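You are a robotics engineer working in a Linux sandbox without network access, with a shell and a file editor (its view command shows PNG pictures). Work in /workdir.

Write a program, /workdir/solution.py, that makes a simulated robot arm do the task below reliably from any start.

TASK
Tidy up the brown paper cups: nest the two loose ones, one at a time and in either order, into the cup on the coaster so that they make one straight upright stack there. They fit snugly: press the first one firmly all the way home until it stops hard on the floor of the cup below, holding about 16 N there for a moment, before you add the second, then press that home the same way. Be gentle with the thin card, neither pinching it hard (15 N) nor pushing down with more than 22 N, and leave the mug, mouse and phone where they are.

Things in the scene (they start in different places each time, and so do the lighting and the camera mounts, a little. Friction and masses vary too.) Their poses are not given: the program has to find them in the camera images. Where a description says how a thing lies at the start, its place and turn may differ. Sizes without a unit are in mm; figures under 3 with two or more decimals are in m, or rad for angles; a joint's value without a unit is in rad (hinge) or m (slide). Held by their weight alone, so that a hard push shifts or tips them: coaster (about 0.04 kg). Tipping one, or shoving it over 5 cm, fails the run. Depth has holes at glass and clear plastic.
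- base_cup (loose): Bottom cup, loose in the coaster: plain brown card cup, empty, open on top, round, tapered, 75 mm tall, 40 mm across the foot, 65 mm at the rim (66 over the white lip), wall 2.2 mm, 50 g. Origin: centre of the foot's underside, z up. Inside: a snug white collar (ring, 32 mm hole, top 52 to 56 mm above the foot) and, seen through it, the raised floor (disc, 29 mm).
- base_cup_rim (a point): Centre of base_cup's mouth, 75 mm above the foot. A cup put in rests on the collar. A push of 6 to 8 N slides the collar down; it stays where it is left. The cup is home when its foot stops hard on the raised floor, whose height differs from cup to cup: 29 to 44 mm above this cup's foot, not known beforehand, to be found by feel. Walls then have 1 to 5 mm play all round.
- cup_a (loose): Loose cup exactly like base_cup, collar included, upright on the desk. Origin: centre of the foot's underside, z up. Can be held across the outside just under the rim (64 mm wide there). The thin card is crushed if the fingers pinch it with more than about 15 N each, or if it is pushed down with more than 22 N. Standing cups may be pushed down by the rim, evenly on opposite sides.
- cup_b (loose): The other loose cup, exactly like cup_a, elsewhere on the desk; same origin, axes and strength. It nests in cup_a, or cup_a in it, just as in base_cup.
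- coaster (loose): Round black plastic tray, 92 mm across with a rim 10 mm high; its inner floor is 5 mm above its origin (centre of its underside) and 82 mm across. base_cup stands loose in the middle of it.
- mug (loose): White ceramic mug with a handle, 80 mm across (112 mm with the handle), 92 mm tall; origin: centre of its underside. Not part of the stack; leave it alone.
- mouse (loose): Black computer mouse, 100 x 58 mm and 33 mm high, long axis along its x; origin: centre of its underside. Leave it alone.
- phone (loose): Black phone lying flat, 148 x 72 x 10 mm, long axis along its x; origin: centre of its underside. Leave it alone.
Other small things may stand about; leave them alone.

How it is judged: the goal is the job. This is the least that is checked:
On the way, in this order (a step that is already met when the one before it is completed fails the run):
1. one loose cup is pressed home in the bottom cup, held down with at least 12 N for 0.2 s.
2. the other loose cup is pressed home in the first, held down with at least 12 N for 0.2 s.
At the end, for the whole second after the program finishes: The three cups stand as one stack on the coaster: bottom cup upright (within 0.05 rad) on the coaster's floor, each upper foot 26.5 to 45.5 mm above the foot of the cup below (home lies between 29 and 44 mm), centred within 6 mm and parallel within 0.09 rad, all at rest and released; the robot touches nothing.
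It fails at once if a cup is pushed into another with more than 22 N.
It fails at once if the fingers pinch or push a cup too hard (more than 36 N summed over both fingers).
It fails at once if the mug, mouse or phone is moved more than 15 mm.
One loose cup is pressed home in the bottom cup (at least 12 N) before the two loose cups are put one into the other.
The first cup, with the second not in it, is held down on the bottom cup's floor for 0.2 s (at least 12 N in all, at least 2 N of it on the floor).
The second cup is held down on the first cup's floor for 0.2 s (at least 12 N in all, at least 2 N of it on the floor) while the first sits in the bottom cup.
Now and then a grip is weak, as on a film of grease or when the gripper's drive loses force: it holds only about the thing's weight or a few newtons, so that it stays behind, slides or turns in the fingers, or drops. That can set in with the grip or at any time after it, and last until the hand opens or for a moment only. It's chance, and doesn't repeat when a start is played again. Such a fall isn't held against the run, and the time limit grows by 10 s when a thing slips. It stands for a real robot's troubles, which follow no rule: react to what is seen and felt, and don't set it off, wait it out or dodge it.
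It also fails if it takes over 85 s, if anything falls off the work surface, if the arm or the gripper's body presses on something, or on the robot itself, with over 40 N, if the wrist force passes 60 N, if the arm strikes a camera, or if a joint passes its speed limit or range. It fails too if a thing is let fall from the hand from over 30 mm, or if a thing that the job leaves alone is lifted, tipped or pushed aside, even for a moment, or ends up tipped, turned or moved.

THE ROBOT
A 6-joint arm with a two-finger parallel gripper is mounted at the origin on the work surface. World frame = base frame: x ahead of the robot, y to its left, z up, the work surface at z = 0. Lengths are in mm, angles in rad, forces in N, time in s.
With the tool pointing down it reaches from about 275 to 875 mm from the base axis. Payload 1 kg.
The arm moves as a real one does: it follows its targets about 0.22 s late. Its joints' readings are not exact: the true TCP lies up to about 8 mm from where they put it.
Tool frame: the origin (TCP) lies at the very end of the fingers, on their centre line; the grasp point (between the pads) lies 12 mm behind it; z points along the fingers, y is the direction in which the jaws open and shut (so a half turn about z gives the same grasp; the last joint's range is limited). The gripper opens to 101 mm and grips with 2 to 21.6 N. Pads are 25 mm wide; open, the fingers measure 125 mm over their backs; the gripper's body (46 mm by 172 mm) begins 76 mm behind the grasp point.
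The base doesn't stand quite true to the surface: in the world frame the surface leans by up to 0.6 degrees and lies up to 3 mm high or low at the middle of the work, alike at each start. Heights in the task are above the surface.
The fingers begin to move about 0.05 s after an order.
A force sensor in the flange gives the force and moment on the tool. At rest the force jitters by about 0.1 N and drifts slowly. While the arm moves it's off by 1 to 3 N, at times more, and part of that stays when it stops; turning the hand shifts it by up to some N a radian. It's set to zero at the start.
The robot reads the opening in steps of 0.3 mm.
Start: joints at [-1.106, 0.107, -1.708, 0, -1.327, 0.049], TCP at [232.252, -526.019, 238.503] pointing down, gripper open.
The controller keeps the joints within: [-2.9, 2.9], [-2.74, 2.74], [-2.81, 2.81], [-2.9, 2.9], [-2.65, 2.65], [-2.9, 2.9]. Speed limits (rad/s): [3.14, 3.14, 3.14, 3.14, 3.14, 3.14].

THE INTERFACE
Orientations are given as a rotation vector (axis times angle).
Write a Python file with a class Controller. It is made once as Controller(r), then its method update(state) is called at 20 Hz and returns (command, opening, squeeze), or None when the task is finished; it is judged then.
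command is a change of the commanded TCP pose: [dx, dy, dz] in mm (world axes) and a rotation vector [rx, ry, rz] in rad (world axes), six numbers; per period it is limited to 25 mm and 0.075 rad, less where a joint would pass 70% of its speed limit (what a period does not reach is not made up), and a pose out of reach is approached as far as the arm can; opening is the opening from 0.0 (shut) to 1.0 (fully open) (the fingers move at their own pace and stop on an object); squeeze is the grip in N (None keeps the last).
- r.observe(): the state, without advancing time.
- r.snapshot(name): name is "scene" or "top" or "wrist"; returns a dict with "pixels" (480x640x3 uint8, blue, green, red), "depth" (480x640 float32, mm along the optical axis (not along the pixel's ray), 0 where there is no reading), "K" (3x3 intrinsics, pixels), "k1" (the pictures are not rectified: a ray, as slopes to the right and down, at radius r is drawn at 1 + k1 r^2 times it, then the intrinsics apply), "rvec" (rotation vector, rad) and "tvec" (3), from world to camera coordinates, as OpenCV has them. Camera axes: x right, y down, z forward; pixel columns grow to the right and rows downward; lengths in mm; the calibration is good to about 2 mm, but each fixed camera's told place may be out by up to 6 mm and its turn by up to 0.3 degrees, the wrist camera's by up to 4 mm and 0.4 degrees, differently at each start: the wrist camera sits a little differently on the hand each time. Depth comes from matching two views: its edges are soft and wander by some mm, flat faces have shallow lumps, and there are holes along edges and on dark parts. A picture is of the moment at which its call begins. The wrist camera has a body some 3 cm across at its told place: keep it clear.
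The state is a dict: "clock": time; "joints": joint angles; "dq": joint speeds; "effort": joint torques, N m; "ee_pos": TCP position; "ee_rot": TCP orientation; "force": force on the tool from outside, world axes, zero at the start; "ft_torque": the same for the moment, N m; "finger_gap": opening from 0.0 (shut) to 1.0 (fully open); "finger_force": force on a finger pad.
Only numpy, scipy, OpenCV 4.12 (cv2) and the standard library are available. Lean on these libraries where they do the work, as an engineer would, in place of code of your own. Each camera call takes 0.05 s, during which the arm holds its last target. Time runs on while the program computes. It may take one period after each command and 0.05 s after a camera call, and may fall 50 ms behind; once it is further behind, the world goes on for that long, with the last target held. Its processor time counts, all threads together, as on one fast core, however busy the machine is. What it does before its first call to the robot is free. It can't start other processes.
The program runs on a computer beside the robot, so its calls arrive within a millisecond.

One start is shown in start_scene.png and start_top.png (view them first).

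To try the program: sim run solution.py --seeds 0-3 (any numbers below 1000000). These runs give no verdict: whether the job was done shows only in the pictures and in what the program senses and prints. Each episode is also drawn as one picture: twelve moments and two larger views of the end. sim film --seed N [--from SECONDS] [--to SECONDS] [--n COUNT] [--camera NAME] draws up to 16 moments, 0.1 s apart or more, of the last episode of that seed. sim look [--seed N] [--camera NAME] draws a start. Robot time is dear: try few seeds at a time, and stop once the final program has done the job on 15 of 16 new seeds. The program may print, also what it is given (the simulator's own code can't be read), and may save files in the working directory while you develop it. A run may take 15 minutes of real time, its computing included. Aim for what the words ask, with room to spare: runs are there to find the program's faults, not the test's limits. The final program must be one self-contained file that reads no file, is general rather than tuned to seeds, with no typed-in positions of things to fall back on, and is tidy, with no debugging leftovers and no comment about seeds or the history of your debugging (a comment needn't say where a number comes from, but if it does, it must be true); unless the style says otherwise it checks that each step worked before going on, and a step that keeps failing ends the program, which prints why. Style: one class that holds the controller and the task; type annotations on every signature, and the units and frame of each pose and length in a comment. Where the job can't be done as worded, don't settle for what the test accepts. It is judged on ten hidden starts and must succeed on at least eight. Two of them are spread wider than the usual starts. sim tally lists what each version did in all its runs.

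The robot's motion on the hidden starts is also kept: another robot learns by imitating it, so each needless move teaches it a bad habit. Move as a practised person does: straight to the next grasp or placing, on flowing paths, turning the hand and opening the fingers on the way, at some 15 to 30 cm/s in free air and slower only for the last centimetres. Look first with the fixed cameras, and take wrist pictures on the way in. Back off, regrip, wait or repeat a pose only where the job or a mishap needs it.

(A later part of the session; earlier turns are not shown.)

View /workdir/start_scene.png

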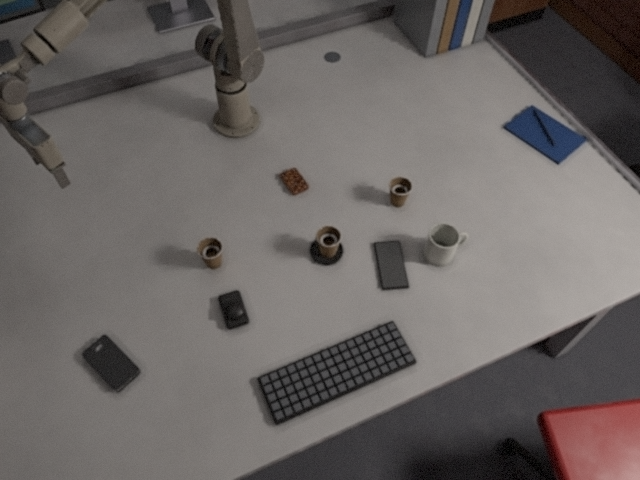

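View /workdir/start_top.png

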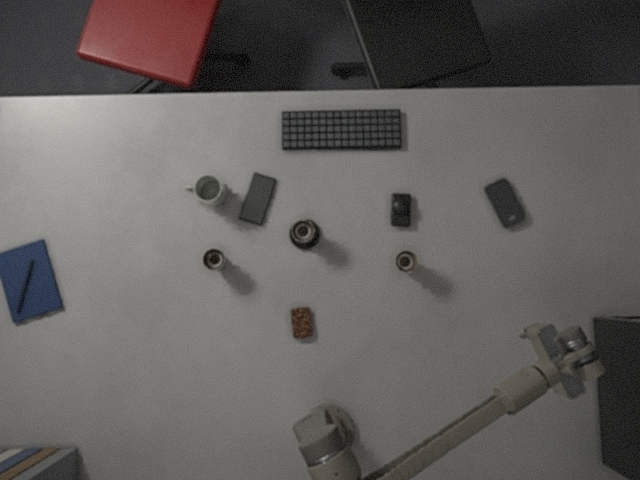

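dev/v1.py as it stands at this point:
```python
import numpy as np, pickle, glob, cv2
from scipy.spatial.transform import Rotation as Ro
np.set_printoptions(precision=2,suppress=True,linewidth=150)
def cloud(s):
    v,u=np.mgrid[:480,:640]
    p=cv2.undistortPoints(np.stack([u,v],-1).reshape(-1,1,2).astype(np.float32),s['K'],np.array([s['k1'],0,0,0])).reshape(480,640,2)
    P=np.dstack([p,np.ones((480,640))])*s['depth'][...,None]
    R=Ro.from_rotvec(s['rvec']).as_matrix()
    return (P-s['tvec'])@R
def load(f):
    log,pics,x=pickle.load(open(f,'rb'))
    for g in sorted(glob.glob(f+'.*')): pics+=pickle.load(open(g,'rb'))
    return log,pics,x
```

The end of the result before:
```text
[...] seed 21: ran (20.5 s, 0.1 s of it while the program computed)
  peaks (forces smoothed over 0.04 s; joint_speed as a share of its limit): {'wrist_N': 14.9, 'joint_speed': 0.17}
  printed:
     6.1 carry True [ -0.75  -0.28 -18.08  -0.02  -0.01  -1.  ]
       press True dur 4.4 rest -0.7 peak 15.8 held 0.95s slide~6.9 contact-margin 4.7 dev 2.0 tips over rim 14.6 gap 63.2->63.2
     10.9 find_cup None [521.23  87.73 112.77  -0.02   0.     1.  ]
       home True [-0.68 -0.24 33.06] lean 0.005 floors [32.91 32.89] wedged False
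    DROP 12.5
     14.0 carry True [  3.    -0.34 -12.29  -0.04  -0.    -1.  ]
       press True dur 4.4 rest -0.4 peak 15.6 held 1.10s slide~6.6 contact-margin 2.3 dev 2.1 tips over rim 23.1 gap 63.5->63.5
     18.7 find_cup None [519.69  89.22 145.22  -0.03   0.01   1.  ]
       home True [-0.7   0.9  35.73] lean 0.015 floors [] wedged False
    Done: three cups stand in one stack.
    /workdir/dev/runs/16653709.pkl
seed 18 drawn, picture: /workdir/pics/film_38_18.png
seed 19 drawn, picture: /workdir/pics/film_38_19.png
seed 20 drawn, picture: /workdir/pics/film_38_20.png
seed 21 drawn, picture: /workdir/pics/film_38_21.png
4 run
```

```bash
cd /workdir/dev; cat > t6.py <<'E'
import sys,time;sys.path.insert(0,'..')
from v1 import *
import solution as S
class R:
    def observe(s):return s.st
    def snapshot(s,n):return s.d[n]
log,pics,x=load('runs/16678231.pkl');r=R();c=S.Controller(r);r.st=pics[0][1];r.d={'top':pics[0][2]};c.survey();c.waiting=[];c.stack[0,2]+=42
for ang in np.arange(0,6.2,1.57):
  row=[]
  for h in np.arange(0,6.2,.785):
    a=np.array([np.cos(ang+h)*.987,np.sin(ang+h)*.987,.16]);u=np.array([np.cos(ang),np.sin(ang),0])
    ext=abs(np.cos(h))*30+abs(np.sin(h))*20
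    mid=c.stack[0]+u*(44+ext);mid[2]=c.desk_height(mid)+26;c.cup=np.stack([mid+37.5*a,a]);c.goal=np.r_[mid[:2],150,0,0,0];c.strokes=[];c.gap=80.
    g=c.choose_grasp();rm=c.room(g[None])[0];t='%3.0f/%.1f'%(rm,c.wrist_strain(g[None])[0])
    if rm<2:
        try: next(c.nudge());t+=' nudge'
        except RuntimeError: t+=' STUCK'
    row.append(t)
  print(row)
# motion profile of an ordinary run
im=np.full((700,1800,3),255,np.uint8)
log=[l for l in load('runs/16678231.pkl')[0] if l['clock']<13.4]
t=np.array([l['clock'] for l in log]);P=np.array([l['ee_pos'] for l in log]);v=np.linalg.norm(np.diff(P,axis=0),axis=1)/np.diff(t)
for y,col,tt in((v*2,(0,0,255),t[1:]),(P[:,2]*2,(255,0,0),t),(np.array([l['finger_gap']*202 for l in log]),(0,150,0),t),(np.array([l['force'][2]*10 for l in log]),(0,0,0),t)):
    cv2.polylines(im,[np.c_[tt*130,660-y].astype(np.int32)],False,col,2)
for k in range(4):cv2.line(im,(0,660-200*k),(1800,660-200*k),(180,180,180))
for k in range(14):cv2.line(im,(k*130,0),(k*130,700),(220,220,220))
cv2.imwrite('a.png',im)
E
python3 t6.py; cd ..; awk 'length>100{print FILENAME":"FNR": "length}' solution.py; wc -l solution.py; sed -n 1,470p solution.py
```

View /workdir/dev/a.png

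```text
[' 35/0.0', ' 31/0.0', ' -6/0.0 nudge', '-12/0.0 nudge', '-20/0.2 nudge', '-12/0.0 nudge', ' -6/0.0 nudge', ' 31/0.0']
[' 54/0.0', ' 31/0.0', ' -6/0.2 nudge', '-12/0.0 nudge', '-20/0.0 nudge', '-12/0.0 nudge', ' -6/0.0 nudge', ' 31/0.0']
[' 54/0.1', ' 31/0.0', ' -6/0.0 nudge', '-12/0.0 nudge', '-20/0.0 nudge', '-12/0.0 nudge', ' -6/0.0 nudge', ' 31/0.0']
[' 48/0.0', ' 31/0.0', ' -6/0.0 nudge', '-12/0.0 nudge', '-20/0.0 nudge', '-12/0.0 nudge', ' -6/0.1 nudge', ' 31/0.0']
solution.py:48: 103
solution.py:513: 101
solution.py:781: 103
solution.py:847: 101
solution.py:938: 101
996 solution.py
"""Nest two loose paper cups into the cup on the coaster and press each one home.

Units are mm, rad, N and s. Frames:
  world  the robot's base frame, z up.
  tool   origin at the fingertips (TCP), z along the fingers, y across the jaws.
A Pose is the hand's (x, y, z, tilt about x, tilt about y, yaw) in the world frame;
without tilt the fingers point straight down.
A Cup is a 2x3 array: the centre of the mouth (mm), then the unit axis from foot to
mouth; it is in the world frame unless a comment says otherwise.
"""
from collections import deque
from typing import Any, Generator, Optional, Sequence

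import cv2
import numpy as np
from scipy import ndimage
from scipy.optimize import least_squares
from scipy.spatial.distance import cdist
from scipy.spatial.transform import Rotation

Array = np.ndarray
Pose = np.ndarray
Cup = np.ndarray
View = tuple[Array, Array, Array]  # points (mm, world), which are brown, lens (mm, world)
Steps = Generator[None, None, Any]  # yields once per control period

# The cups: lengths in mm in a cup's own frame.
CUP_HEIGHT = 75.0
RIM_RADIUS = 31.1  # to the middle of the wall
HALF_WALL = 1.1
TAPER = 12.5 / 75.0  # mm of radius per mm of height
COLLAR_DEPTH = 19.0  # from the mouth down to the highest collar
FLOOR_DEPTH = 38.0  # from the mouth down to a middling floor
HOME_RANGE = (26.5, 46.5)  # rise from cup to cup when home, with measuring error
COASTER_FLOOR, COASTER_RIM, COASTER_RADIUS = 5.0, 10.0, 46.0  # heights above the desk; radius
BROWN_RATIO = 1.12  # red over blue, relative to the desk's

# The robot.
PERIOD, LAG = 0.05, 0.23  # s
START_TCP = np.array([232.252, -526.019, 238.503])  # mm, world: the first commanded position
SHOULDER, UPPER_ARM, FOREARM, WRIST = 269.0, 409.5, 546.5, 305.5  # mm: height, then lengths
FULL_GAP = 101.0  # mm
FINGER_FRONT = 12.5  # mm, tool x of the fingers' faces towards the camera
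PAD_SETBACK = 12.0  # mm from the TCP back to the middle of the pads
YIELD_OUT, YIELD_TILT = 0.66, 0.0015  # mm/N and rad/N: a loaded hand gives way outwards
# Spheres (centre in the tool frame and radius, mm) around the shut fingers and the hand's body.
FINGERS = np.array([[x, side * y, z, 8.0] for x in (-6.0, 6.0) for side in (-1.0, 1.0)
                    for y, z in ((2.0, -6.0), (3.0, -20.0), (6.0, -35.0), (8.0, -50.0), (6.0, -68.0))])
BODY = np.array([[0.0, y, -110.0, 29.0] for y in np.linspace(-62.0, 62.0, 7)]
                + [[80.0, 0.0, -147.0, 25.0], [0.0, 0.0, -175.0, 45.0]])

# The job.
SPEED = 300.0  # peak mm/s in free air
TURN_RATES = np.array([0.75, 0.75, 1.0])  # peak rad/s of tilt and yaw
OPEN_GAP, TIGHT_GAP = 90.0, 80.0  # mm between the pads around a standing and a fallen cup
RIM_GAP, NUDGE_GAP = 57.0, 4.0  # mm between the pads to press on a rim and to push
LOST_GAP = 52.0  # mm: fingers that shut further than this hold no cup
GRIP_BELOW_RIM = 7.0  # mm from the rim down to the middle of the pads
HANG = 62.0  # mm that a gripped cup reaches below the fingertips
SQUEEZE, PRESS, BUMP = 12.0, 16.0, 7.0  # N
HOLD_TIME = 0.6  # s
LEANING = 0.15  # rad: a cup or hand tilted less than this counts as upright
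TRIES = 8

UP = np.array([0.0, 0.0, 1.0])  # world
XY, Z, TURN, WHOLE = slice(0, 2), slice(2, 3), slice(3, 6), slice(0, 6)  # parts of a Pose


class Controller:
    """Finds the cups, then carries each loose one to the stack and presses it home."""

    def __init__(self, r: Any) -> None:
        self.robot = r
        self.state: dict = {}
        self.task = self.run()
        self.gap = FULL_GAP  # mm, ordered opening
        self.forces: deque = deque(maxlen=8)  # N, recent readings along world z

        self.goal: Pose = np.zeros(6)  # where the planned strokes end
        self.strokes: list[tuple[float, float, Pose]] = []  # start (s), duration (s), change
        self.sent: Pose = np.zeros(6)  # as commanded so far

        self.rays: dict[str, Array] = {}  # per camera: each pixel's ray in camera axes
        self.white: dict[str, float] = {}  # per camera: the desk's red over blue
        self.mount_error = np.zeros(3)  # mm, tool: bias of the wrist camera's points
        self.desk = np.zeros(3)  # desk height (mm, world) = desk . (x, y, 1)
        self.upright = UP  # world: the desk's normal as the wrist camera sees it
        self.registered = False  # whether the survey has been lined up with the wrist camera
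        self.clutter = np.zeros((0, 3))  # mm, world: tops of the things to leave alone
        self.waiting: list[Cup] = []  # loose cups whose turn has not come
        self.stack: Cup = np.zeros((2, 3))  # the top cup of the stack
        self.floors: list[float] = []  # mm above that cup's foot: sightings of its floor
        self.cup: Cup = np.zeros((2, 3))  # the cup being tidied, where it last stood
        self.held: Cup = np.zeros((2, 3))  # the same cup while gripped, tool frame

    def update(self, state: dict) -> Optional[tuple[Array, float, float]]:
        """Advance the task by one period and return the command for it."""
        self.state = state
        self.forces.append(state["force"][2])
        try:
            next(self.task)
        except StopIteration:
            return None
        except RuntimeError as reason:
            print(f"Stopped: {reason}.")
            return None
        return self.command(), self.gap / FULL_GAP, SQUEEZE

    # ------------------------------------------------------------------ the task

    def run(self) -> Steps:
        """The whole job."""
        self.goal = np.r_[START_TCP, 0.0, 0.0, self.measured()[5]]
        self.sent = self.goal.copy()
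        self.survey()
        self.calibrate_wrist()
        self.waiting.sort(key=self.distance_to)
        while self.waiting:
            self.cup = self.waiting.pop(0)
            yield from self.nest()
        yield from self.settle()
        print("Done: three cups stand in one stack.")

    def nest(self) -> Steps:
        """Bring the cup home in the stack, whatever becomes of it on the way."""
        for _ in range(TRIES):
            pressed, by_rim = False, not self.holding() and self.in_stack(self.cup)
            if by_rim:
                pressed = yield from self.press_by_rim()
            elif self.holding() or (yield from self.pick()):
                if self.askew():
                    yield from self.stand_on_desk()
                elif (yield from self.carry()):
                    pressed = yield from self.press(self.goal[2] - 4.0, self.finger_gap() - 2.0)
                elif self.holding():
                    print(f"{self.now():.1f} s: the cup turned or met something; aiming again.")
                    continue
            yield from self.let_go()
            yield from self.find_cup()
            if pressed and self.is_home(self.cup) and (by_rim or not self.is_wedged(self.cup)):
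                self.stack, self.floors = self.cup.copy(), []
                return
            print(f"{self.now():.1f} s: the cup is not home yet; going on from where it is.")
        raise RuntimeError(f"a cup was still not home after {TRIES} tries")

    def pick(self) -> Steps:
        """Reach for the cup, correcting the aim on the way in; True once it is firmly gripped."""
        fallen = self.lean(self.cup) >= LEANING
        self.gap = TIGHT_GAP if fallen else OPEN_GAP
        grasp = self.choose_grasp()
        if fallen and not self.over_stack(self.cup) and self.room(grasp[None])[0] < 2.0:
            yield from self.nudge()
            return False
        top = self.cup[0, 2] + RIM_RADIUS * np.linalg.norm(self.cup[1, XY])  # mm, world
        arrival = self.travel(np.r_[grasp[XY], top + 25.0, grasp[TURN]], 0.0)
        seen, next_look = False, arrival - 0.45
        while self.now() < arrival - 0.15 or not seen:
            if self.now() > arrival + 1.0:
                return False
            if self.now() >= next_look:
                seen |= self.refine_cup()
                grasp = self.regrasp(grasp)
                self.steer(grasp, arrival)
                next_look = self.now() + 0.15
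            yield
        if fallen:
            yield from self.settle()
        self.glide(Z, grasp[2], max(0.55, (self.goal[2] - grasp[2]) / 130.0))
        yield from self.wait(0.15)
        self.refine_cup()
        self.glide(WHOLE, self.regrasp(grasp), 0.25)
        if not (yield from self.lower(self.plan_end() + LAG - 0.05)):
            return False
        self.gap = 0.0
        deadline = self.now() + 0.8
        while self.state["finger_force"] < 0.7 * SQUEEZE and self.now() < deadline:
            yield
        self.held = self.to_tool(self.cup)
        self.held[0, 1] = 0.0
        if not self.holding() or self.now() >= deadline:
            self.gap = OPEN_GAP
            return False
        return True

    def carry(self) -> Steps:
        """Take the gripped cup into the stack's mouth; True when it is just over the collar."""
        yaws = self.yaws(self.stack[0])
        yaw = yaws[self.easiest([self.pose_for(self.stack[0] - FLOOR_DEPTH * UP, yaw)
                                 for yaw in yaws])]

        def aim(lift: float) -> Pose:
            """The Pose with the foot `lift` mm over the stack's mouth, in line with its floor."""
            floor = self.stack[0] - FLOOR_DEPTH * self.upright  # mm, world
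            return self.pose_for(floor + (FLOOR_DEPTH + lift) * UP, yaw)

        arrival = self.travel(aim(20.0), HANG)
        seen, next_look = False, self.now() + 0.25
        while self.now() < max(arrival - 0.15, self.plan_end() - 0.25) or not seen:
            if not self.holding() or self.askew():
                self.halt()
                return False
            if self.now() > arrival + 2.0:
                raise RuntimeError("the stack is no longer where it stood")
            if self.now() >= next_look and (not seen or self.now() < arrival - 0.15):
                view = self.look("wrist")
                seen |= self.refine_held(view) and self.refine_stack(view, self.now() > arrival)
                self.steer(aim(20.0), arrival)
                next_look = self.now() + (0.2 if arrival - self.now() < 0.8 else 0.35)
            yield
        self.glide(Z, aim(8.0 - COLLAR_DEPTH)[2], 0.55)
        if not (yield from self.lower(self.now() + 0.2)):
            return False
        view = self.look("wrist")
        if self.refine_held(view):
            self.refine_stack(view, False)
        self.glide(WHOLE, aim(8.0 - COLLAR_DEPTH), 0.25)
        return (yield from self.lower(self.plan_end() - 0.1))

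    def nudge(self) -> Steps:
        """Push a fallen cup away from whatever leaves the hand no room to grasp it."""
        self.gap = NUDGE_GAP
        middle = self.cup[0, XY] - 0.5 * CUP_HEIGHT * self.cup[1, XY]  # mm, world
        tops, height = self.obstacles()[:, XY], self.desk_height(middle) + 26.0  # mm, world
        starts, ends, costs = [], [], []
        for way in self.circle(16)[:, XY]:
            along = abs(way @ self.cup[1, XY])
            behind = middle - (40.0 * along + 32.0 * np.sqrt(1.0 - along ** 2) + 18.0) * way
            space = cdist([middle + 35.0 * way, middle + 70.0 * way], tops).min(axis=1)  # mm
            for yaw in self.yaws(middle)[::3]:
                starts.append(np.r_[behind, height, 0.0, 0.0, yaw])
                ends.append(np.r_[behind + 80.0 * way, height, 0.0, 0.0, yaw])
                costs.append(0.3 * np.maximum(0.0, 70.0 - space).sum() - 3.0 * along)
        starts, ends = np.array(starts), np.array(ends)
        room = np.min([self.room(starts + share * (ends - starts)) for share in (0.0, 0.5, 1.0)], 0)
        best = self.easiest(starts, np.array(costs) + 10.0 * np.maximum(0.0, 6.0 - room))
        if room[best] < 0.0:
            raise RuntimeError("a fallen cup lies where it can be neither grasped nor pushed clear")
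        self.travel(starts[best] + np.r_[60.0 * UP, np.zeros(3)], 0.0)
        yield from self.wait(self.plan_end() - self.now())
        self.glide(Z, height, max(0.6, (self.goal[2] - height) / 130.0))
        if (yield from self.lower(self.plan_end())):
            self.glide(XY, ends[best, XY], 1.4)
            yield from self.wait(1.4)
        self.glide(Z, height + 110.0, 0.6)
        yield from self.wait(0.4)
        self.gap = TIGHT_GAP

    def stand_on_desk(self) -> Steps:
        """Set a cup that is held askew upright on the nearest free part of the desk."""
        offsets = np.mgrid[-200.0:201.0:20.0, -200.0:201.0:20.0].reshape(2, -1).T  # mm, world axes
        places = self.cup[0, XY] + offsets
        crowding = np.maximum(0.0, 95.0 - cdist(places, self.obstacles()[:, XY]).min(axis=1))
        far_out = np.maximum(0.0, np.abs(np.linalg.norm(places, axis=1) - 530.0) - 130.0)
        place = places[np.argmin(np.linalg.norm(offsets, axis=1) + 10.0 * (crowding + far_out))]

        def aim(lift: float, yaw: float) -> Pose:
            """The Pose with the cup's foot `lift` mm over the desk."""
            return self.pose_for(np.r_[place, self.desk_height(place) + lift], yaw)

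        yaws = self.yaws(place)
        yaw = yaws[self.easiest([aim(0.0, yaw) for yaw in yaws])]
        arrival = self.travel(aim(25.0, yaw), HANG)
        while self.holding() and self.now() < arrival:
            self.refine_held(self.look("wrist"))
            self.steer(aim(25.0, yaw), arrival)
            yield from self.wait(0.3)
        if not self.holding():
            return
        yield from self.settle()
        self.glide(WHOLE, aim(8.0, yaw), max(0.4, (self.goal[2] - aim(8.0, yaw)[2]) / 100.0))
        yield from self.wait(self.plan_end() - self.now())
        rest, lowest = np.median(self.forces), self.goal[2] - 22.0  # N; mm, world
        while self.holding() and self.load_over(rest) < 2.5 and self.goal[2] > lowest:
            self.goal[2] -= 15.0 * PERIOD
            yield
        self.glide(Z, self.state["ee_pos"][2], 0.15)

    def lower(self, until: float) -> Steps:
        """Follow the plan down to the time `until` (s); False on a bump or if the cup is lost."""
        rest, carrying = np.median(self.forces), self.gap == 0.0
        while self.now() < until - 1e-6:
            if self.load_over(rest) > BUMP or (carrying and not self.holding()):
                self.halt()
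                self.glide(Z, self.state["ee_pos"][2] + 5.0, 0.15)
                return False
            yield
        return True

    def press_by_rim(self) -> Steps:
        """Press a cup that sits in the stack home with the fingertips on its rim."""
        poses = [np.r_[self.cup[0] + 16.0 * UP, 0.0, 0.0, yaw] for yaw in self.yaws(self.cup[0])]
        over = poses[self.easiest(poses)]
        arrival = self.travel(over, 0.0)
        while self.state["ee_pos"][2] < self.cup[0, 2] + 12.0 and self.now() < arrival + 1.0:
            yield
        self.gap = RIM_GAP
        yield from self.settle()
        if not self.refine_cup():
            return False
        self.glide(WHOLE, np.r_[self.cup[0] + 9.0 * UP, over[TURN]], 0.3)
        yield from self.wait(0.25)
        return (yield from self.press(self.cup[0, 2] + 4.0, 0.0))

    def press(self, contact: float, least_gap: float) -> Steps:
        """Push down until PRESS is held against a hard stop, then take the load off.

        contact: world z (mm) of the TCP above which nothing is touched yet.
        least_gap: opening (mm) below which the cup is taken to be sliding in the fingers.
        """
        aim, trim = self.goal.copy(), np.zeros(6)
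        out = aim[XY] / np.linalg.norm(aim[XY])
        give = np.r_[YIELD_OUT * out, 0.0, YIELD_TILT * out[1], -YIELD_TILT * out[0], 0.0]
        level = np.array([1.0, 1.0, 0.0, 1.0, 1.0, 0.0])  # the parts of a Pose to keep steady
        rest = np.median(self.forces)
        heights: deque = deque(maxlen=round(HOLD_TIME / PERIOD))  # mm, world, at full force
        deadline, home = self.now() + 10.0, False
        while not home and self.now() < deadline:
            height = self.state["ee_pos"][2]
            if height < self.stack[0, 2] + 3.0 or self.finger_gap() < least_gap:
                break
            if height > contact:
                rest = np.median(self.forces)
            else:
                trim += 1.5 * PERIOD * level * (aim - self.measured())
            load = self.load_over(rest)
            aim[2] -= PERIOD * np.clip(1.5 * (PRESS - load), -20.0, 18.0)
            self.goal = aim + trim - give * (load if load > 1.0 else 0.0)
            if load > PRESS - 1.5:
                heights.append(height)
            else:
                heights.clear()
            home = len(heights) == heights.maxlen and np.ptp(heights) < 0.6
            yield
        aim[2] = self.state["ee_pos"][2] + 1.0
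        self.glide(WHOLE, aim, 0.35)
        deadline = self.now() + 0.8
        while self.load_over(rest) > 4.0 and self.now() < deadline:
            yield
        return home

    def let_go(self) -> Steps:
        """Free the hand and, at the stack, start it upwards."""
        at_stack = self.distance_to(self.stack) < 45.0
        if self.gap == 0.0 and not self.holding():
            self.halt()
            if at_stack:  # the shut fingers may be inside the fallen cup's mouth
                self.glide(Z, max(self.goal[2], self.stack[0, 2] + CUP_HEIGHT), 0.3)
                yield from self.settle()
        if self.gap == 0.0:
            self.gap = OPEN_GAP
            deadline = self.now() + 1.5
            while self.finger_gap() < 72.0:
                if self.now() > deadline:
                    raise RuntimeError("the fingers do not open")
                yield
        if at_stack:
            self.glide(Z, self.state["ee_pos"][2] + 40.0, 0.45)
            yield from self.wait(0.15)

    def find_cup(self) -> Steps:
        """Find where the cup has come to rest: in the stack or, after a mishap, anywhere."""
        last, moves, deadline = None, 0, self.now() + 15.0
        while moves < 5 and self.now() < deadline:
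            view = self.look("wrist")
            found = self.standing_cup(view, self.stack[0], range(26, 64, 6))
            if found is None:
                found = self.stray_cup(view)
            if found is None:
                moves += 1
                yield from self.go_and_look(view)
            elif self.stands(found) or (last is not None and np.linalg.norm(found - last) < 2.0):
                self.cup = found
                return
            else:  # it may still be falling or rolling
                yield from self.wait(0.2)
            last = found
        raise RuntimeError("a cup cannot be found standing or lying at rest")

    def go_and_look(self, view: View) -> Steps:
        """Move the wrist camera over the stray cup, or else out of the fixed cameras' way."""
        stray = self.stray_points(view)
        for name in ("top", "scene"):
            if stray is None:
                stray = self.stray_points(self.look(name))
        if stray is None:
            place = np.r_[0.85 * self.goal[XY] + 0.15 * START_TCP[XY], START_TCP[2]]  # mm, world
        else:
            place = stray.mean(axis=0) + 90.0 * UP
        if not 280.0 < np.linalg.norm(place[XY]) < 860.0:
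            raise RuntimeError("a cup has rolled out of reach")
        yaw = np.arctan2(place[1], place[0])
        self.travel(np.r_[place, 0.0, 0.0, np.clip(self.goal[5], yaw - 1.5, yaw + 1.5)], 0.0)
        yield from self.settle()

    def over_stack(self, cup: Cup) -> bool:
        """Whether the cup's foot is inside the stack's top cup."""
        foot = cup[0] - CUP_HEIGHT * cup[1] - self.stack[0]  # mm, world axes
        return bool(np.linalg.norm(foot[XY]) < 20.0 and -CUP_HEIGHT < foot[2] < -5.0)

    def in_stack(self, cup: Cup) -> bool:
        """Whether the cup stands upright in the stack's top cup."""
        return self.over_stack(cup) and self.lean(cup) < LEANING

    def stands(self, cup: Cup) -> bool:
        """Whether the cup stands upright in the stack or on the desk."""
        on_desk = self.lean(cup) < 0.05 and self.height_of(cup[0]) < CUP_HEIGHT + 3.0
        return self.in_stack(cup) or on_desk

    def is_home(self, cup: Cup) -> bool:
        """Whether the cup is seen straight in the stack and as deep as a floor can be."""
        rise = cup[0, 2] - self.stack[0, 2]  # mm
        return self.in_stack(cup) and HOME_RANGE[0] < rise < HOME_RANGE[1] and self.lean(cup) < 0.07

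    def is_wedged(self, cup: Cup) -> bool:
        """Whether the cup has stopped askew or short of the floor that was seen in the stack."""
        short = cup[0, 2] - self.stack[0, 2] - np.median(self.floors) if self.floors else 0.0  # mm
        return bool(short > 1.0 or self.lean(cup) > 0.035)

    def lean(self, cup: Cup) -> float:
        """The angle (rad) between a cup's axis and the desk's normal."""
        return float(np.arccos(np.clip(cup[1] @ self.upright, -1.0, 1.0)))

    # ------------------------------------------------------------------ planning

    @staticmethod
    def yaws(place: Array) -> Array:
        """The hand's yaws (rad, world) worth trying over a place (mm, world)."""
        return np.arctan2(place[1], place[0]) + np.linspace(-2.1, 2.1, 29)

    def choose_grasp(self) -> Pose:
        """The easiest Pose that has the cup's rim between the pads.

        A fallen cup is taken with the hand leaning about half way towards its mouth, so that
        the hand leans the rest of the way back when the cup is upright; if it can be, with
        the camera on the mouth's side, which keeps it above the hand afterwards.
        """
        if self.lean(self.cup) < LEANING:
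            turns, cost = [[0.0, 0.0, yaw] for yaw in self.yaws(self.cup[0])], 0.0
        else:
            tilt = self.tilt_between(UP, self.cup[1])
            heading = np.arctan2(self.cup[1, 1], self.cup[1, 0])
            options = [(share, flips) for share in (0.35, 0.5, 0.62) for flips in range(-2, 3)]
            turns = [[*share * tilt, heading + flips * np.pi] for share, flips in options]
            cost = np.array([4.0 * abs(share - 0.5) + flips % 2 * (2.0 - 2.0 * share)
                             for share, flips in options])
        poses = [self.regrasp(np.r_[np.zeros(3), turn]) for turn in turns]
        return poses[self.easiest(poses, cost)]

    def regrasp(self, pose: Pose) -> Pose:
        """`pose` brought onto the cup as it was last seen, the jaws square to its axis."""
        pose = pose.copy()
        if self.lean(self.cup) >= LEANING:
            heading = np.arctan2(self.cup[1, 1], self.cup[1, 0])
            turn = (heading - pose[5] + np.pi / 2.0) % np.pi - np.pi / 2.0
            pose[3:5] = Rotation.from_rotvec(turn * UP).apply([*pose[3:5], 0.0])[XY]
            pose[5] += turn
        pose[:3] = (self.cup[0] - GRIP_BELOW_RIM * self.cup[1]
                    + self.rotation(pose).apply([0.0, 0.0, PAD_SETBACK]))
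        return pose

    def pose_for(self, place: Array, yaw: float) -> Pose:
        """The Pose that has the held cup upright with its foot at `place` (mm, world)."""
        axis = self.rotation(np.r_[np.zeros(5), yaw]).apply(self.held[1])  # world
        tilt = self.tilt_between(axis, self.upright)
        tilt *= np.clip(np.linalg.norm(tilt) / 0.02 - 1.0, 0.0, 1.0)  # a slight one is noise
        pose = np.r_[np.zeros(3), tilt, yaw]
        foot = self.held[0] - CUP_HEIGHT * self.held[1]  # mm, tool
        pose[:3] = place - self.rotation(pose).apply(foot)
        return pose
```

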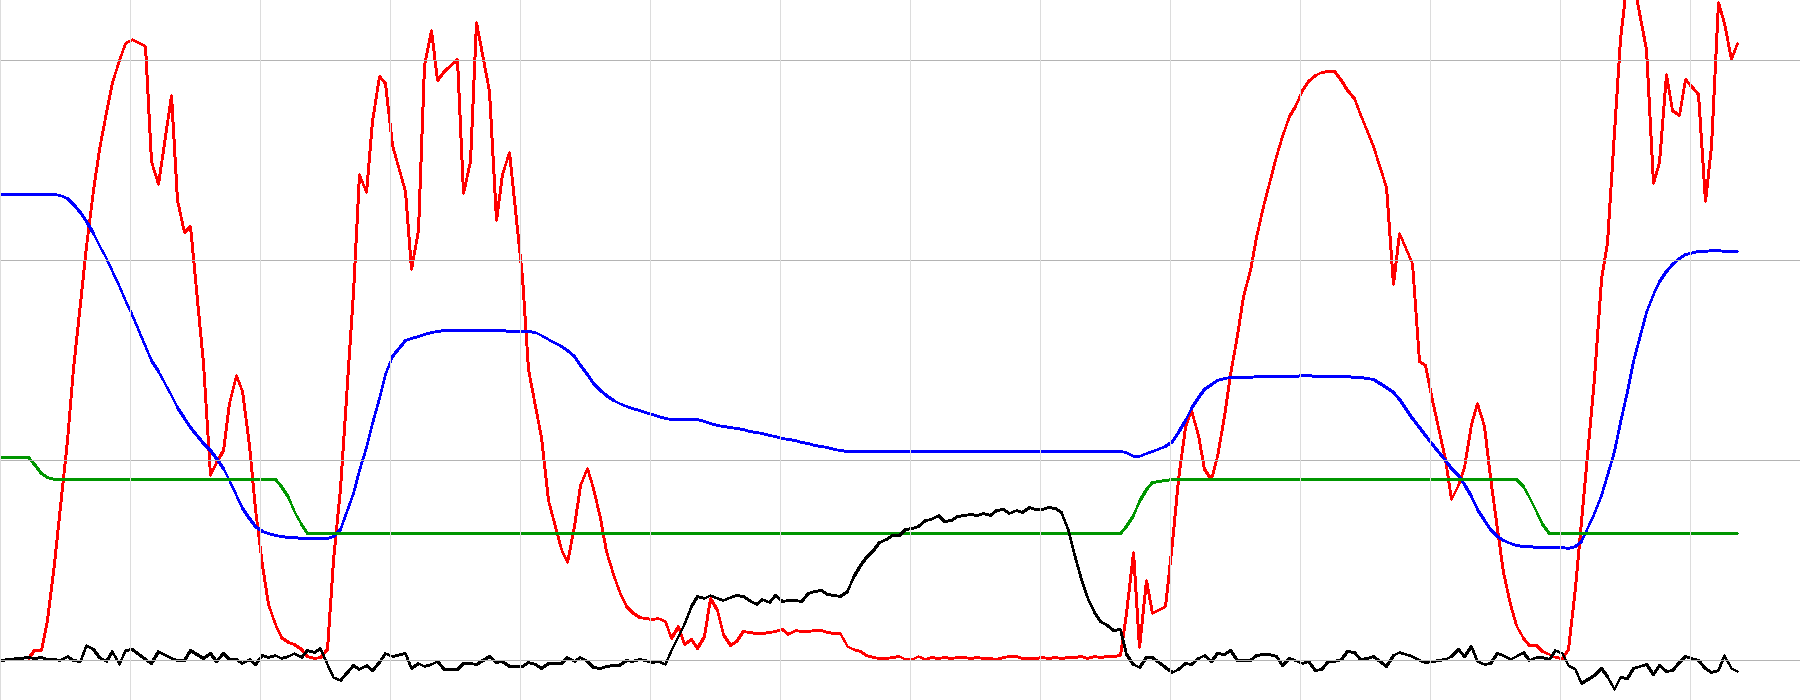

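```bash
cd /workdir; python3 - <<'E'
s=open('solution.py').read()
def rep(a,b,n=1):
    global s
    assert s.count(a)==n,(a,s.count(a)); s=s.replace(a,b)
rep("next_look = self.now() + (0.2 if arrival - self.now() < 0.8 else 0.35)","next_look = max(self.now() + 0.15, arrival - 0.6)")
rep("""        aim[2] = self.state["ee_pos"][2] + 1.0""","""        aim[2] = self.state["ee_pos"][2] + 2.0""")
rep("a cup or hand tilted less","a cup tilted less")
rep("""FINGERS = np.array([[x, side * y, z, 8.0] for x in (-6.0, 6.0) for side in (-1.0, 1.0)
                    for y, z in ((2.0, -6.0), (3.0, -20.0), (6.0, -35.0), (8.0, -50.0), (6.0, -68.0))])""","""FINGERS = np.array([[x, side * y, z, 8.0] for x in (-6, 6) for side in (-1, 1)
                    for y, z in ((2, -6), (3, -20), (6, -35), (8, -50), (6, -68))])""")
open('solution.py','w').write(s)
E
sed -n '470,$p' solution.py
```

```text

    def easiest(self, poses: Any, handicap: Any = 0.0) -> int:
        """Which Pose needs least turning while it keeps the hand clear and the wrist in range.

        handicap: a cost for each Pose, in rad of turning.
        """
        poses = np.array(poses)
        facing = np.arctan2(self.stack[0, 1], self.stack[0, 0])
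        cost = handicap + np.abs(poses[:, 5] - facing) + 0.6 * np.abs(poses[:, 5] - self.goal[5])
        for share in np.linspace(0.2, 1.0, 5):
            cost += 20.0 * self.wrist_strain(self.goal + share * (poses - self.goal))
        return int(np.argmin(cost + 0.02 * np.maximum(0.0, 22.0 - self.room(poses)) ** 2))

    def room(self, poses: Array) -> Array:
        """How far (mm) the opened hand stays from the obstacles on coming down to each Pose."""
        spheres = np.vstack([FINGERS, BODY])
        spheres[:len(FINGERS), 1] += np.sign(FINGERS[:, 1]) * (self.gap or OPEN_GAP) / 2.0
        centres = poses[:, None, :3] + spheres[:, :3] @ self.rotation(poses).inv().as_matrix()
        centres, tops = centres.reshape(-1, 3), self.obstacles()
        tops = tops[cdist(tops[:, XY], poses[:, XY]).min(axis=1) < 200.0]
        apart = np.hypot(cdist(centres[:, XY], tops[:, XY]),
                         np.maximum(0.0, centres[:, Z] - tops[:, 2])).min(axis=1, initial=200.0)
        return (apart.reshape(len(poses), -1) - spheres[:, 3]).min(axis=1)

    def wrist_strain(self, poses: Array) -> Array:
        """By how much (rad) each Pose takes the wrist too near its limits or its singularity."""
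        hands = self.rotation(poses).as_matrix()
        ahead, across, along = hands.transpose(2, 0, 1)
        wrist = poses[:, :3] - WRIST * along - SHOULDER * UP  # mm, world axes, from the shoulder
        span, level = np.linalg.norm(wrist, axis=1), np.linalg.norm(wrist[:, XY], axis=1)
        cosine = (span ** 2 + FOREARM ** 2 - UPPER_ARM ** 2) / (2.0 * span * FOREARM)
        pitch = np.arctan2(wrist[:, 2], level) - np.arccos(np.clip(cosine, -1.0, 1.0))
        forearm = np.c_[wrist[:, XY] * (np.cos(pitch) / level)[:, None], np.sin(pitch)]
        bend = np.arccos(np.clip(np.sum(forearm * along, axis=1), -1.0, 1.0))
        roll = np.arctan2(np.sum(forearm * across, axis=1), np.sum(forearm * ahead, axis=1))
        wound = np.abs(poses[:, 5] - np.arctan2(wrist[:, 1], wrist[:, 0]))
        excess = [0.5 - bend, bend - 2.3, np.abs(roll) - 2.5, wound - 2.6,
                  (span - 0.96 * (UPPER_ARM + FOREARM)) / 100.0, (230.0 - level) / 100.0]
        return np.maximum(0.0, excess).sum(axis=0)

    def obstacles(self) -> Array:
        """Points (mm, world) on top of the clutter, the coaster, the stack and the waiting cup."""
        coaster = np.r_[self.stack[0, XY], self.desk_height(self.stack[0]) + COASTER_RIM]
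        rims = [cup[0] + (RIM_RADIUS + 2.0) * self.circle(24) for cup in self.waiting + [self.stack]]
        return np.vstack([self.clutter, coaster + COASTER_RADIUS * self.circle(24), *rims])

    @staticmethod
    def circle(count: int) -> Array:
        """Evenly spread level unit vectors (world)."""
        angles = np.linspace(0.0, 2.0 * np.pi, count, endpoint=False)
        return np.c_[np.cos(angles), np.sin(angles), np.zeros(count)]

    def travel(self, target: Pose, hang: float) -> float:
        """Plan one arc over the obstacles to `target`; return the arrival time (s).

        hang: how far (mm) the load reaches below the fingertips.
        """
        self.state = self.robot.observe()  # the clock has run on while the target was chosen
        tops, start = self.obstacles(), self.planned(self.now())
        apart = cdist(np.linspace(start[XY], target[XY], 20), tops[:, XY])  # mm
        width = 85.0 + 150.0 * max(np.linalg.norm(start[3:5]), np.linalg.norm(target[3:5]))  # mm
        length = np.linalg.norm(target[XY] - start[XY])
        turn = np.linalg.norm((target[TURN] - start[TURN]) / TURN_RATES)  # s at the peak rates
        duration = max(0.35, 1.5 * length / SPEED, 1.5 * turn)

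        def over(near: Array) -> float:
            """World z (mm) at which the TCP and its load just pass over the chosen points."""
            return float(np.max(tops[near, 2], initial=self.desk_height(start))) + hang + 8.0

        cruise, hover, leave = target[2], target[2], -np.inf  # mm, world z
        if length > 15.0 or turn > 0.2:
            cruise = max(cruise, over(apart.min(axis=0) < width) + 10.0)
            hover = max(hover, over(apart[-1] < width))
            leave = over(apart[0] < width + 0.4 * hang)
            if not hang and self.distance_to(self.cup) < width:
                leave = max(leave, self.cup[0, 2] + 8.0 + 30.0 * np.sin(self.lean(self.cup)))
        if cruise > self.goal[2]:
            self.glide(Z, cruise, max(0.45, 1.5 * (cruise - self.goal[2]) / SPEED))
        delay = 0.0
        while self.planned(self.now() + delay + 0.06)[2] < min(leave, cruise - 2.0):
            delay += PERIOD
        self.glide(XY, target[XY], duration, delay)
        self.glide(TURN, target[TURN], duration, delay)
        self.glide(Z, cruise, duration, delay)
        self.glide(Z, hover, min(0.6, duration), delay + max(0.0, duration - 0.6))
        return self.now() + delay + duration

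    def steer(self, target: Pose, arrival: float) -> None:
        """Bend the path to end over `target` and no lower, by `arrival` (s) if there is time."""
        duration = max(0.25, arrival - self.now(),
                       1.5 * np.linalg.norm((target[TURN] - self.goal[TURN]) / TURN_RATES))
        self.glide(XY, target[XY], duration)
        self.glide(TURN, target[TURN], duration)
        if target[2] > self.goal[2]:
            self.glide(Z, target[2], 0.25)

    # ------------------------------------------------------------------ motion

    def glide(self, part: slice, value: Any, duration: float, delay: float = 0.0) -> None:
        """Add a smooth stroke that takes a part of the goal Pose to `value`; strokes overlap."""
        change = np.zeros(6)
        change[part] = value - self.goal[part]
        self.goal = self.goal + change
        self.strokes = [stroke for stroke in self.strokes if stroke[0] + stroke[1] > self.now()]
        self.strokes.append((self.now() + delay, duration, change))

    def planned(self, time: float) -> Pose:
        """The planned Pose at `time` (s)."""
        pose = self.goal.copy()
        for start, duration, change in self.strokes:
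            done = min(max((time - start) / duration, 0.0), 1.0)
            pose -= change * (1.0 - done * done * (3.0 - 2.0 * done))
        return pose

    def plan_end(self) -> float:
        """When (s) the last stroke ends."""
        return max((start + duration for start, duration, _ in self.strokes), default=0.0)

    def halt(self) -> None:
        """Drop what is left of the plan."""
        self.goal, self.strokes = self.sent.copy(), []

    def wait(self, duration: float) -> Steps:
        """Let the plan run on for `duration` s."""
        end = self.now() + duration - 1e-6
        while self.now() < end:
            yield

    def settle(self) -> Steps:
        """Let the arm finish the plan, and make up what its joints' speed limit has cut off."""
        yield from self.wait(self.plan_end() + LAG - self.now())
        deadline = self.now() + 1.0
        while np.abs(self.state["dq"]).max() > 0.05 and self.now() < deadline:
            yield
        short = self.sent - self.measured()
        short[5] = (short[5] + np.pi) % (2.0 * np.pi) - np.pi
        if np.linalg.norm(short[:3]) > 10.0 or np.linalg.norm(short[TURN]) > 0.04:
            goal = self.goal
            self.sent = self.sent - short
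            self.halt()
            self.glide(WHOLE, goal, 0.5)
            yield from self.wait(0.5 + LAG)

    def command(self) -> Array:
        """The step (mm and rad, world axes) from the commanded Pose to the planned one."""
        step = self.planned(self.now() + PERIOD) - self.sent
        step /= max(1.0, np.linalg.norm(step[:3]) / 22.0, np.linalg.norm(step[TURN]) / 0.055)
        turn = self.rotation(self.sent + step) * self.rotation(self.sent).inv()
        self.sent = self.sent + step
        return np.r_[step[:3], turn.as_rotvec()]

    # ------------------------------------------------------------------ robot state

    def now(self) -> float:
        """The clock (s)."""
        return self.state["clock"]

    def finger_gap(self) -> float:
        """The measured opening (mm)."""
        return self.state["finger_gap"] * FULL_GAP

    def holding(self) -> bool:
        """Whether the fingers are shut on something as wide as a cup."""
        return self.gap == 0.0 and self.finger_gap() > LOST_GAP

    def askew(self) -> bool:
        """Whether the gripped cup's axis is too far from the fingers' for it to be pressed."""
        return bool(np.linalg.norm(self.held[1, XY]) > 0.3)

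    def load_over(self, rest: float) -> float:
        """How hard (N) the hand pushes down, given the reading `rest` (N) in free air."""
        return float(np.mean(list(self.forces)[-2:]) - rest)

    def distance_to(self, cup: Cup) -> float:
        """Level distance (mm) from the TCP to a cup's mouth."""
        return float(np.linalg.norm(self.state["ee_pos"][XY] - cup[0, XY]))

    def to_tool(self, cup: Cup) -> Cup:
        """A world-frame cup in the tool frame."""
        offset = np.stack([cup[0] - self.state["ee_pos"], cup[1]])
        return Rotation.from_rotvec(self.state["ee_rot"]).inv().apply(offset)

    def to_world(self, cup: Cup) -> Cup:
        """A tool-frame cup in the world frame."""
        turned = Rotation.from_rotvec(self.state["ee_rot"]).apply(cup)
        return np.stack([turned[0] + self.state["ee_pos"], turned[1]])

    def measured(self) -> Pose:
        """The Pose that the joints' readings give."""
        hand = Rotation.from_rotvec(self.state["ee_rot"])
        tilt = self.tilt_between(UP, hand.apply(-UP))
        ahead = (Rotation.from_rotvec([*tilt, 0.0]).inv() * hand).apply([1.0, 0.0, 0.0])
        return np.r_[self.state["ee_pos"], tilt, np.arctan2(ahead[1], ahead[0])]

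    @staticmethod
    def rotation(pose: Array) -> Rotation:
        """The rotation from tool to world axes of a Pose, or of each in an array of them."""
        return (Rotation.from_rotvec(pose[..., TURN] * [1.0, 1.0, 0.0])
                * Rotation.from_rotvec(pose[..., TURN] * UP) * Rotation.from_rotvec([np.pi, 0, 0]))

    @staticmethod
    def tilt_between(start: Array, end: Array) -> Array:
        """The level turn (rad about world x and y) between unit vectors, one of them upright."""
        normal = np.cross(start, end)[XY]
        sine = np.linalg.norm(normal)
        return normal / max(sine, 1e-9) * np.arctan2(sine, start @ end)

    # ------------------------------------------------------------------ pictures

    def cloud(self, name: str) -> tuple[Array, Array, Array]:
        """Take a picture: points (mm, world; NaN in holes), colours and the lens (mm, world)."""
        stride = 2 if name == "wrist" else 1
        self.state = self.robot.observe()
        shot = self.robot.snapshot(name)
        depth = shot["depth"][::stride, ::stride]
        if name not in self.rays:
            rows, columns = np.mgrid[0:480:stride, 0:640:stride].astype(np.float32)
            slopes = cv2.undistortPoints(np.dstack([columns, rows]).reshape(-1, 1, 2), shot["K"],
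                                         np.array([shot["k1"], 0.0, 0.0, 0.0]))
            self.rays[name] = np.dstack([slopes.reshape(*depth.shape, 2), np.ones_like(depth)])
        axes = Rotation.from_rotvec(shot["rvec"]).as_matrix()
        lens = -shot["tvec"] @ axes
        if name == "wrist":
            lens -= Rotation.from_rotvec(self.state["ee_rot"]).apply(self.mount_error)
        points = (self.rays[name] * np.where(depth > 0, depth, np.nan)[..., None]) @ axes + lens
        colours = cv2.blur(shot["pixels"], (3, 3))[::stride, ::stride].astype(np.float32)
        self.state = dict(self.state, clock=self.robot.observe()["clock"])
        return points, colours, lens

    def look(self, name: str) -> View:
        """Take a picture and keep the points that stand out from the desk.

        The wrist camera also corrects the desk's height, and with it all that stands there.
        """
        points, colours, lens = self.cloud(name)
        desk = self.fit_desk(points)
        heights = points[..., 2] - points[..., XY] @ desk[:2] - desk[2]
        if name == "wrist":
            tips = self.state["ee_pos"]
            self.shift_all((tips[XY] @ desk[:2] + desk[2] - self.desk_height(tips)) * UP)
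            self.upright = np.r_[-desk[:2], 1.0] / np.linalg.norm(np.r_[-desk[:2], 1.0])
        else:
            points[..., 2] = heights + self.desk_height(points)
        raised = heights > 12.0
        brown = self.brownness(name, colours, heights)[raised] > BROWN_RATIO
        points = points[raised]
        if name == "wrist":
            hand = Rotation.from_rotvec(self.state["ee_rot"]).as_matrix()
            x, y, z = ((points - self.state["ee_pos"]) @ hand).T  # mm, tool
            behind = np.abs(y) - self.finger_gap() / 2.0  # mm outside the pads' faces
            brown &= (z > -60.0) & ~((z < 2.0) & (np.abs(x) < 15.0) & (np.abs(behind - 7.0) < 8.0))
        else:
            brown &= heights[raised] < 70.0  # the arm above is brownish too
        return points, brown, lens

    def fit_desk(self, points: Array) -> Array:
        """The desk's plane, like self.desk, through a picture's points (mm, world)."""
        sample = points[::5, ::5].reshape(-1, 3)
        sample = sample[self.in_reach(sample) & (np.abs(self.height_of(sample)) < 35.0)]
        if len(sample) < 200:
            return self.desk
        design = np.c_[sample[:, XY], np.ones(len(sample))]
        plane = self.desk + np.median(self.height_of(sample)) * UP
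        for band in (8.0, 5.0, 3.0):
            flat = np.abs(sample[:, 2] - design @ plane) < band
            plane = np.linalg.lstsq(design[flat], sample[flat, 2], rcond=None)[0]
        return plane

    def shift_all(self, shift: Array) -> None:
        """Move the desk and all that is known to stand on it by `shift` (mm, world)."""
        self.desk = self.desk + shift[2] * UP
        self.clutter = self.clutter + shift
        for cup in self.waiting + [self.stack, self.cup]:
            cup[0] += shift

    @staticmethod
    def in_reach(points: Array) -> Array:
        """Which points (mm, world) lie over the part of the desk where the arm works."""
        radius = np.hypot(points[..., 0], points[..., 1])
        return (radius > 200.0) & (radius < 950.0) & (points[..., 0] > 0.0)

    def brownness(self, name: str, colours: Array, heights: Array) -> Array:
        """Each pixel's red over blue, relative to the desk's; `heights` (mm) are above the desk."""
        ratio = (colours[..., 2] + 2.0) / (colours[..., 0] + 2.0)
        desk = ratio[::5, ::5][np.abs(heights[::5, ::5]) < 5.0]
        if len(desk) > 200:
            self.white[name] = float(np.median(desk))
        return ratio / self.white.get(name, 1.0)

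    def desk_height(self, place: Array) -> Any:
        """World z (mm) of the desk under points (mm, world)."""
        return place[..., XY] @ self.desk[:2] + self.desk[2]

    def height_of(self, points: Array) -> Any:
        """Height (mm) of points (mm, world) above the desk."""
        return points[..., 2] - self.desk_height(points)

    def survey(self) -> None:
        """Find the desk, the three cups and the clutter with the top camera."""
        points, colours, _ = self.cloud("top")
        self.desk = self.fit_desk(points)
        height, in_reach = np.nan_to_num(self.height_of(points)), self.in_reach(points)
        blobs, _ = ndimage.label(ndimage.binary_dilation(height > 20.0, iterations=2))
        robot = np.isin(blobs, np.unique(blobs[height > 220.0]))
        glass = ndimage.binary_opening(np.isnan(points[..., 2]), iterations=2)
        by_glass = ndimage.binary_dilation(glass, iterations=2)  # the phone is a hole in the depth
        raised = ndimage.binary_opening(cv2.blur(height, (5, 5)) > 7.5, iterations=3)
        things = in_reach & ~robot & (raised | by_glass | (height > 25.0))

        # A cup is a brownish disc of the right height and size with nothing tall around it.
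        radius = np.hypot(*np.mgrid[-17:18, -17:18])  # pixels; a cup's is about 11
        disc, ring = (mask / mask.sum() for mask in (radius < 10.5, (radius > 14.0) & (radius < 17.5)))
        tall = things & (height > 25.0) & (height < 95.0)
        shape = cv2.filter2D(tall.astype(np.float32), -1, disc - ring)
        tint = cv2.filter2D(self.brownness("top", colours, self.height_of(points)), -1, disc) - 1.0
        score = (shape * np.clip(tint / 0.08, 0.0, 1.0))[things]
        tops, cups = points[things], []
        others = np.ones(len(tops), bool)
        while len(cups) < 3:
            if score.max(initial=0.0) < 0.35:
                raise RuntimeError(f"only {len(cups)} of the three cups can be seen")
            centre = tops[np.argmax(score), XY]
            for _ in range(3):
                apart = np.linalg.norm(tops[:, XY] - centre, axis=1)
                centre = tops[(apart < 38.0) & tall[things], XY].mean(axis=0)
            score[apart < 55.0] = 0.0
            others &= apart > np.where(tall[things], 48.0, 60.0)
            cups.append(np.stack([np.r_[centre, self.desk_height(centre) + CUP_HEIGHT], UP]))

        # Keep the highest point of the clutter in each 8 mm cell; soft edges read low.
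        tops = tops[others][np.argsort(-tops[others, 2])]
        self.clutter = tops[np.unique(tops[:, XY] // 8.0, axis=0, return_index=True)[1]] + 10.0 * UP

        # The coaster shows as a dark ring around one of the cups.
        low = in_reach & (height < 20.0)
        ground, grey = points[low][:, XY], colours[low].mean(axis=1)
        darkness = [np.percentile(grey[apart < 45.0], 40) / np.percentile(grey[apart < 100.0], 75)
                    for apart in cdist([cup[0, XY] for cup in cups], ground)]
        self.stack = cups.pop(int(np.argmin(darkness)))
        self.stack[0, 2] += COASTER_FLOOR
        self.waiting = cups

    def calibrate_wrist(self) -> None:
        """Measure how far the wrist camera is off its told place from the open fingers it sees."""
        points = self.cloud("wrist")[0].reshape(-1, 3)
        hand = Rotation.from_rotvec(self.state["ee_rot"]).as_matrix()
        points = (points - self.state["ee_pos"]) @ hand  # mm, tool
        points = points[(points[:, 2] > -60.0) & (points[:, 2] < 10.0)]
        marks = []
        for finger in (points[points[:, 1] > 0.0], points[points[:, 1] < 0.0]):
            if len(finger) < 100:
                raise RuntimeError("the wrist camera does not see the fingers")
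            x, y, z = finger.T
            front = np.median(x[x > np.percentile(x, 95) - 1.5])
            pad = np.median(y[(np.abs(z + 14.0) < 6.0) & (np.abs(x - front + 11.0) < 7.0)])
            tip = np.percentile(z[(x > front - 2.0) & (z > -20.0)], 98)
            marks.append([front - FINGER_FRONT, pad, tip + 0.5])
        self.mount_error = np.clip(np.nan_to_num(np.mean(marks, axis=0)), -6.0, 6.0)

    # ------------------------------------------------------------------ cups in pictures

    def refine_cup(self) -> bool:
        """Correct the cup's pose with a wrist picture; False if it is not seen there."""
        view = self.look("wrist")
        if self.lean(self.cup) < LEANING:
            found = self.standing_cup(view, self.cup[0])
        else:
            found = self.fit_cup(view, self.cup, 0.3, 14.0)
        if found is None or found[1] @ self.cup[1] < np.cos(0.3):
            return False
        if not self.registered:
            self.shift_all(np.r_[(found - self.cup)[0, XY], 0.0])
            self.registered = True
        self.cup = found
        return True

    def refine_held(self, view: View) -> bool:
        """Correct the gripped cup's pose, as it may have slid or turned; False if it is not seen."""
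        pads = np.array([[0.0, 0.0, -PAD_SETBACK], [0.0, 0.0, 0.0]])  # tool
        for swing in (0.0, 0.4, -0.4, 0.8, -0.8):  # rad about tool y
            guess = Rotation.from_rotvec([0.0, swing, 0.0]).apply(self.held - pads) + pads
            cup = self.fit_cup(view, self.to_world(guess), 0.2, 7.0)
            if cup is not None:
                mouth = self.to_tool(cup)[0] - pads[0]  # mm, tool axes
                if np.linalg.norm(mouth) < 19.0 and abs(mouth[1]) < 4.0:
                    self.held = self.to_tool(cup)
                    return True
        return False

    def refine_stack(self, view: View, lenient: bool) -> bool:
        """Correct the stack's pose from what shows past the gripped cup; False if too little does.

        lenient: make do with a shorter piece of its rim.
        """
        if self.distance_to(self.stack) > 130.0:
            return False
        rest = ~self.on_cup(view[0], self.to_world(self.held), 3.0)
        points = view[0][rest]
        stack = self.standing_cup((points, view[1][rest], view[2]), self.stack[0],
                                  arc=0.3 if lenient else 0.5)
        if stack is None:
            return False
        self.stack = stack
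        x, y, z = (points - stack[0] + CUP_HEIGHT * stack[1]).T  # mm from its foot
        floor = z[(np.hypot(x, y) < 11.0) & (z > HOME_RANGE[0]) & (z < HOME_RANGE[1])]
        if len(floor) > 60:
            self.floors.append(float(np.median(floor)))
        return True

    @staticmethod
    def on_cup(points: Array, cup: Cup, margin: float) -> Array:
        """Which points (mm, world) lie inside a cup's outline, widened by `margin` mm."""
        height = (points - cup[0]) @ cup[1]
        radius = np.linalg.norm(points - cup[0] - height[:, None] * cup[1], axis=1)
        return ((radius < RIM_RADIUS + TAPER * height + margin)
                & (height < margin) & (height > -CUP_HEIGHT - margin))

    def stray_points(self, view: View) -> Optional[Array]:
        """The largest patch of brown points (mm, world) that is no known cup or clutter."""
        points = view[0][view[1]]
        points = points[self.in_reach(points) & (self.height_of(points) > 25.0)
                        & (points[:, 2] < self.stack[0, 2] + 90.0)]
        for cup in self.waiting + [self.stack]:
            beside = np.linalg.norm(points[:, XY] - cup[0, XY], axis=1) > 42.0
            points = points[beside | (points[:, 2] > cup[0, 2] + 12.0)]
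        points = points[::max(1, len(points) // 400)]
        tall = self.clutter[self.height_of(self.clutter) > 45.0]
        points = points[cdist(points[:, XY], tall[:, XY]).min(axis=1, initial=np.inf) > 8.0]
        if len(points) < 40:
            return None
        apart = cdist(points, points)
        patch = points[apart[np.argmax((apart < 40.0).sum(axis=1))] < 75.0]
        return patch if len(patch) >= 40 else None

    def stray_cup(self, view: View) -> Optional[Cup]:
        """The cup that stands, leans or lies in a wrist view where no known cup is."""
        patch = self.stray_points(view)
        if patch is None:
            return None
        middle = patch.mean(axis=0)
        cup = self.standing_cup(view, np.r_[middle[XY], np.percentile(patch[:, 2], 98)])
        if cup is not None and self.on_cup(patch, cup, 3.0).mean() > 0.9:
            return cup
        best, most = None, 0.8
        for lean, count, drop in ((1.4, 8, 14.0), (0.5, 4, 0.0)):
            for heading in np.linspace(0.0, 2.0 * np.pi, count, endpoint=False):
                axis = Rotation.from_euler("yz", [lean, heading]).apply(UP)
                guess = np.stack([middle + 30.0 * axis - drop * UP, axis])
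                cup = self.fit_cup(view, guess, 1.0, 20.0)
                share = 0.0 if cup is None else self.on_cup(patch, cup, 3.0).mean()
                if share > most:
                    best, most = cup, share
                if most > 0.95:
                    return best
        return best

    def standing_cup(self, view: View, near: Array, rises: Sequence[float] = (0.0,),
                     arc: float = 0.5) -> Optional[Cup]:
        """The upright cup with its mouth about one of `rises` (mm) above `near` (mm, world)."""
        points = view[0][view[1]] - near
        points = points[(np.linalg.norm(points[:, XY], axis=1) < 65.0)
                        & (points[:, 2] > rises[0] - 25.0) & (points[:, 2] < rises[-1] + 6.0)]
        if len(points) < 60:
            return None
        points = points[::max(1, len(points) // 150)]
        # For each trial centre, a wall point's radius names the height of the mouth.
        centres = np.mgrid[-28.0:29.0:2.0, -28.0:29.0:2.0].reshape(2, -1).T
        mouths = points[:, 2] + (RIM_RADIUS - cdist(centres, points[:, XY])) / TAPER
        votes = np.stack([((np.abs(mouths - rise - 4.0) < 10.0) & (points[:, 2] < rise + 4.0)).sum(1)
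                          for rise in rises])
        rise, centre = np.unravel_index(np.argmax(votes), votes.shape)
        guess = np.stack([near + np.r_[centres[centre], rises[rise]], self.upright])
        cup = self.fit_cup(view, guess, 0.02, 4.0, arc)
        if cup is None or not rises[0] - 8.0 < cup[0, 2] - near[2] < rises[-1] + 8.0:
            return None
        return cup

    def fit_cup(self, view: View, guess: Cup, play: float, gate: float,
                arc: float = 0.3) -> Optional[Cup]:
        """Fit a cup to the brown points within `gate` mm of the wall of `guess`.

        play: roughly how far (rad) the guessed axis may be out.
        arc: the share of the rim that must be in view.
        """
        frame = Rotation.align_vectors([guess[1]], [UP])[0].as_matrix()
        points, lens = (view[0] - guess[0]) @ frame, (view[2] - guess[0]) @ frame  # mm, guess
        close = np.linalg.norm(points + 30.0 * UP, axis=1) < 70.0
        points, wall = points[close], points[close & view[1]]
        wall = wall[::max(1, len(wall) // 600)]

        def shape(x: Array, cloud: Array) -> tuple[Array, Array, Array]:
            """Distance off the visible wall, height and radial offset (mm) for the cup x."""
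            axis = np.array([x[3], x[4], 1.0]) / np.sqrt(1.0 + x[3] ** 2 + x[4] ** 2)
            height = (cloud - x[:3]) @ axis
            radial = cloud - x[:3] - height[:, None] * axis
            radius = np.sqrt(np.einsum("ij,ij->i", radial, radial))
            normal = radial - TAPER * radius[:, None] * axis
            side = np.tanh(np.einsum("ij,ij->i", normal, lens - cloud) / 300.0)
            return radius - RIM_RADIUS - TAPER * height - HALF_WALL * side, height, radial

        def misfit(x: Array, cloud: Array) -> Array:
            """The wall distances (mm), with a pull towards the guessed height and axis."""
            return np.r_[shape(x, cloud)[0], np.tile(x[2:] / play * [0.002, 0.2, 0.2], 6)]

        x = np.zeros(5)  # the mouth (mm) and the axis' slopes, in the frame of the guess
        for band in [gate] + [band for band in (7.0, 2.5) if band < gate]:
            off, height, _ = shape(x, wall)
            used = wall[(np.abs(off) < band) & (height < 5.0 + band) & (height > -CUP_HEIGHT)]
            if len(used) < 40:
                return None
            x = least_squares(misfit, x, args=(used,), loss="soft_l1", f_scale=0.5,
                              x_scale=[1.0, 1.0, 6.0, 0.03, 0.03], ftol=1e-3, max_nfev=10).x
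        if np.mean(np.abs(shape(x, used)[0]) < 1.2) < 0.7:
            return None

        # The cone's size gives the mouth's height only roughly; the wall's edge gives it well.
        off, height, radial = shape(x, points)
        edge = (np.abs(off) < 2.0) & (np.abs(height) < 12.0)
        sector = (np.arctan2(radial[edge, 1], radial[edge, 0]) + np.pi) // (np.pi / 12.0)
        sectors, counts = np.unique(sector, return_counts=True)
        if np.sum(counts >= 4) < 24 * arc:
            return None
        rim = np.median(ndimage.maximum(height[edge], sector, sectors[counts >= 4])) - 0.8
        if abs(rim) > 8.0:
            return None
        axis = np.r_[x[3:], 1.0] / np.linalg.norm(np.r_[x[3:], 1.0])
        return np.stack([guess[0] + frame @ (x[:3] + rim * axis), frame @ axis])
```

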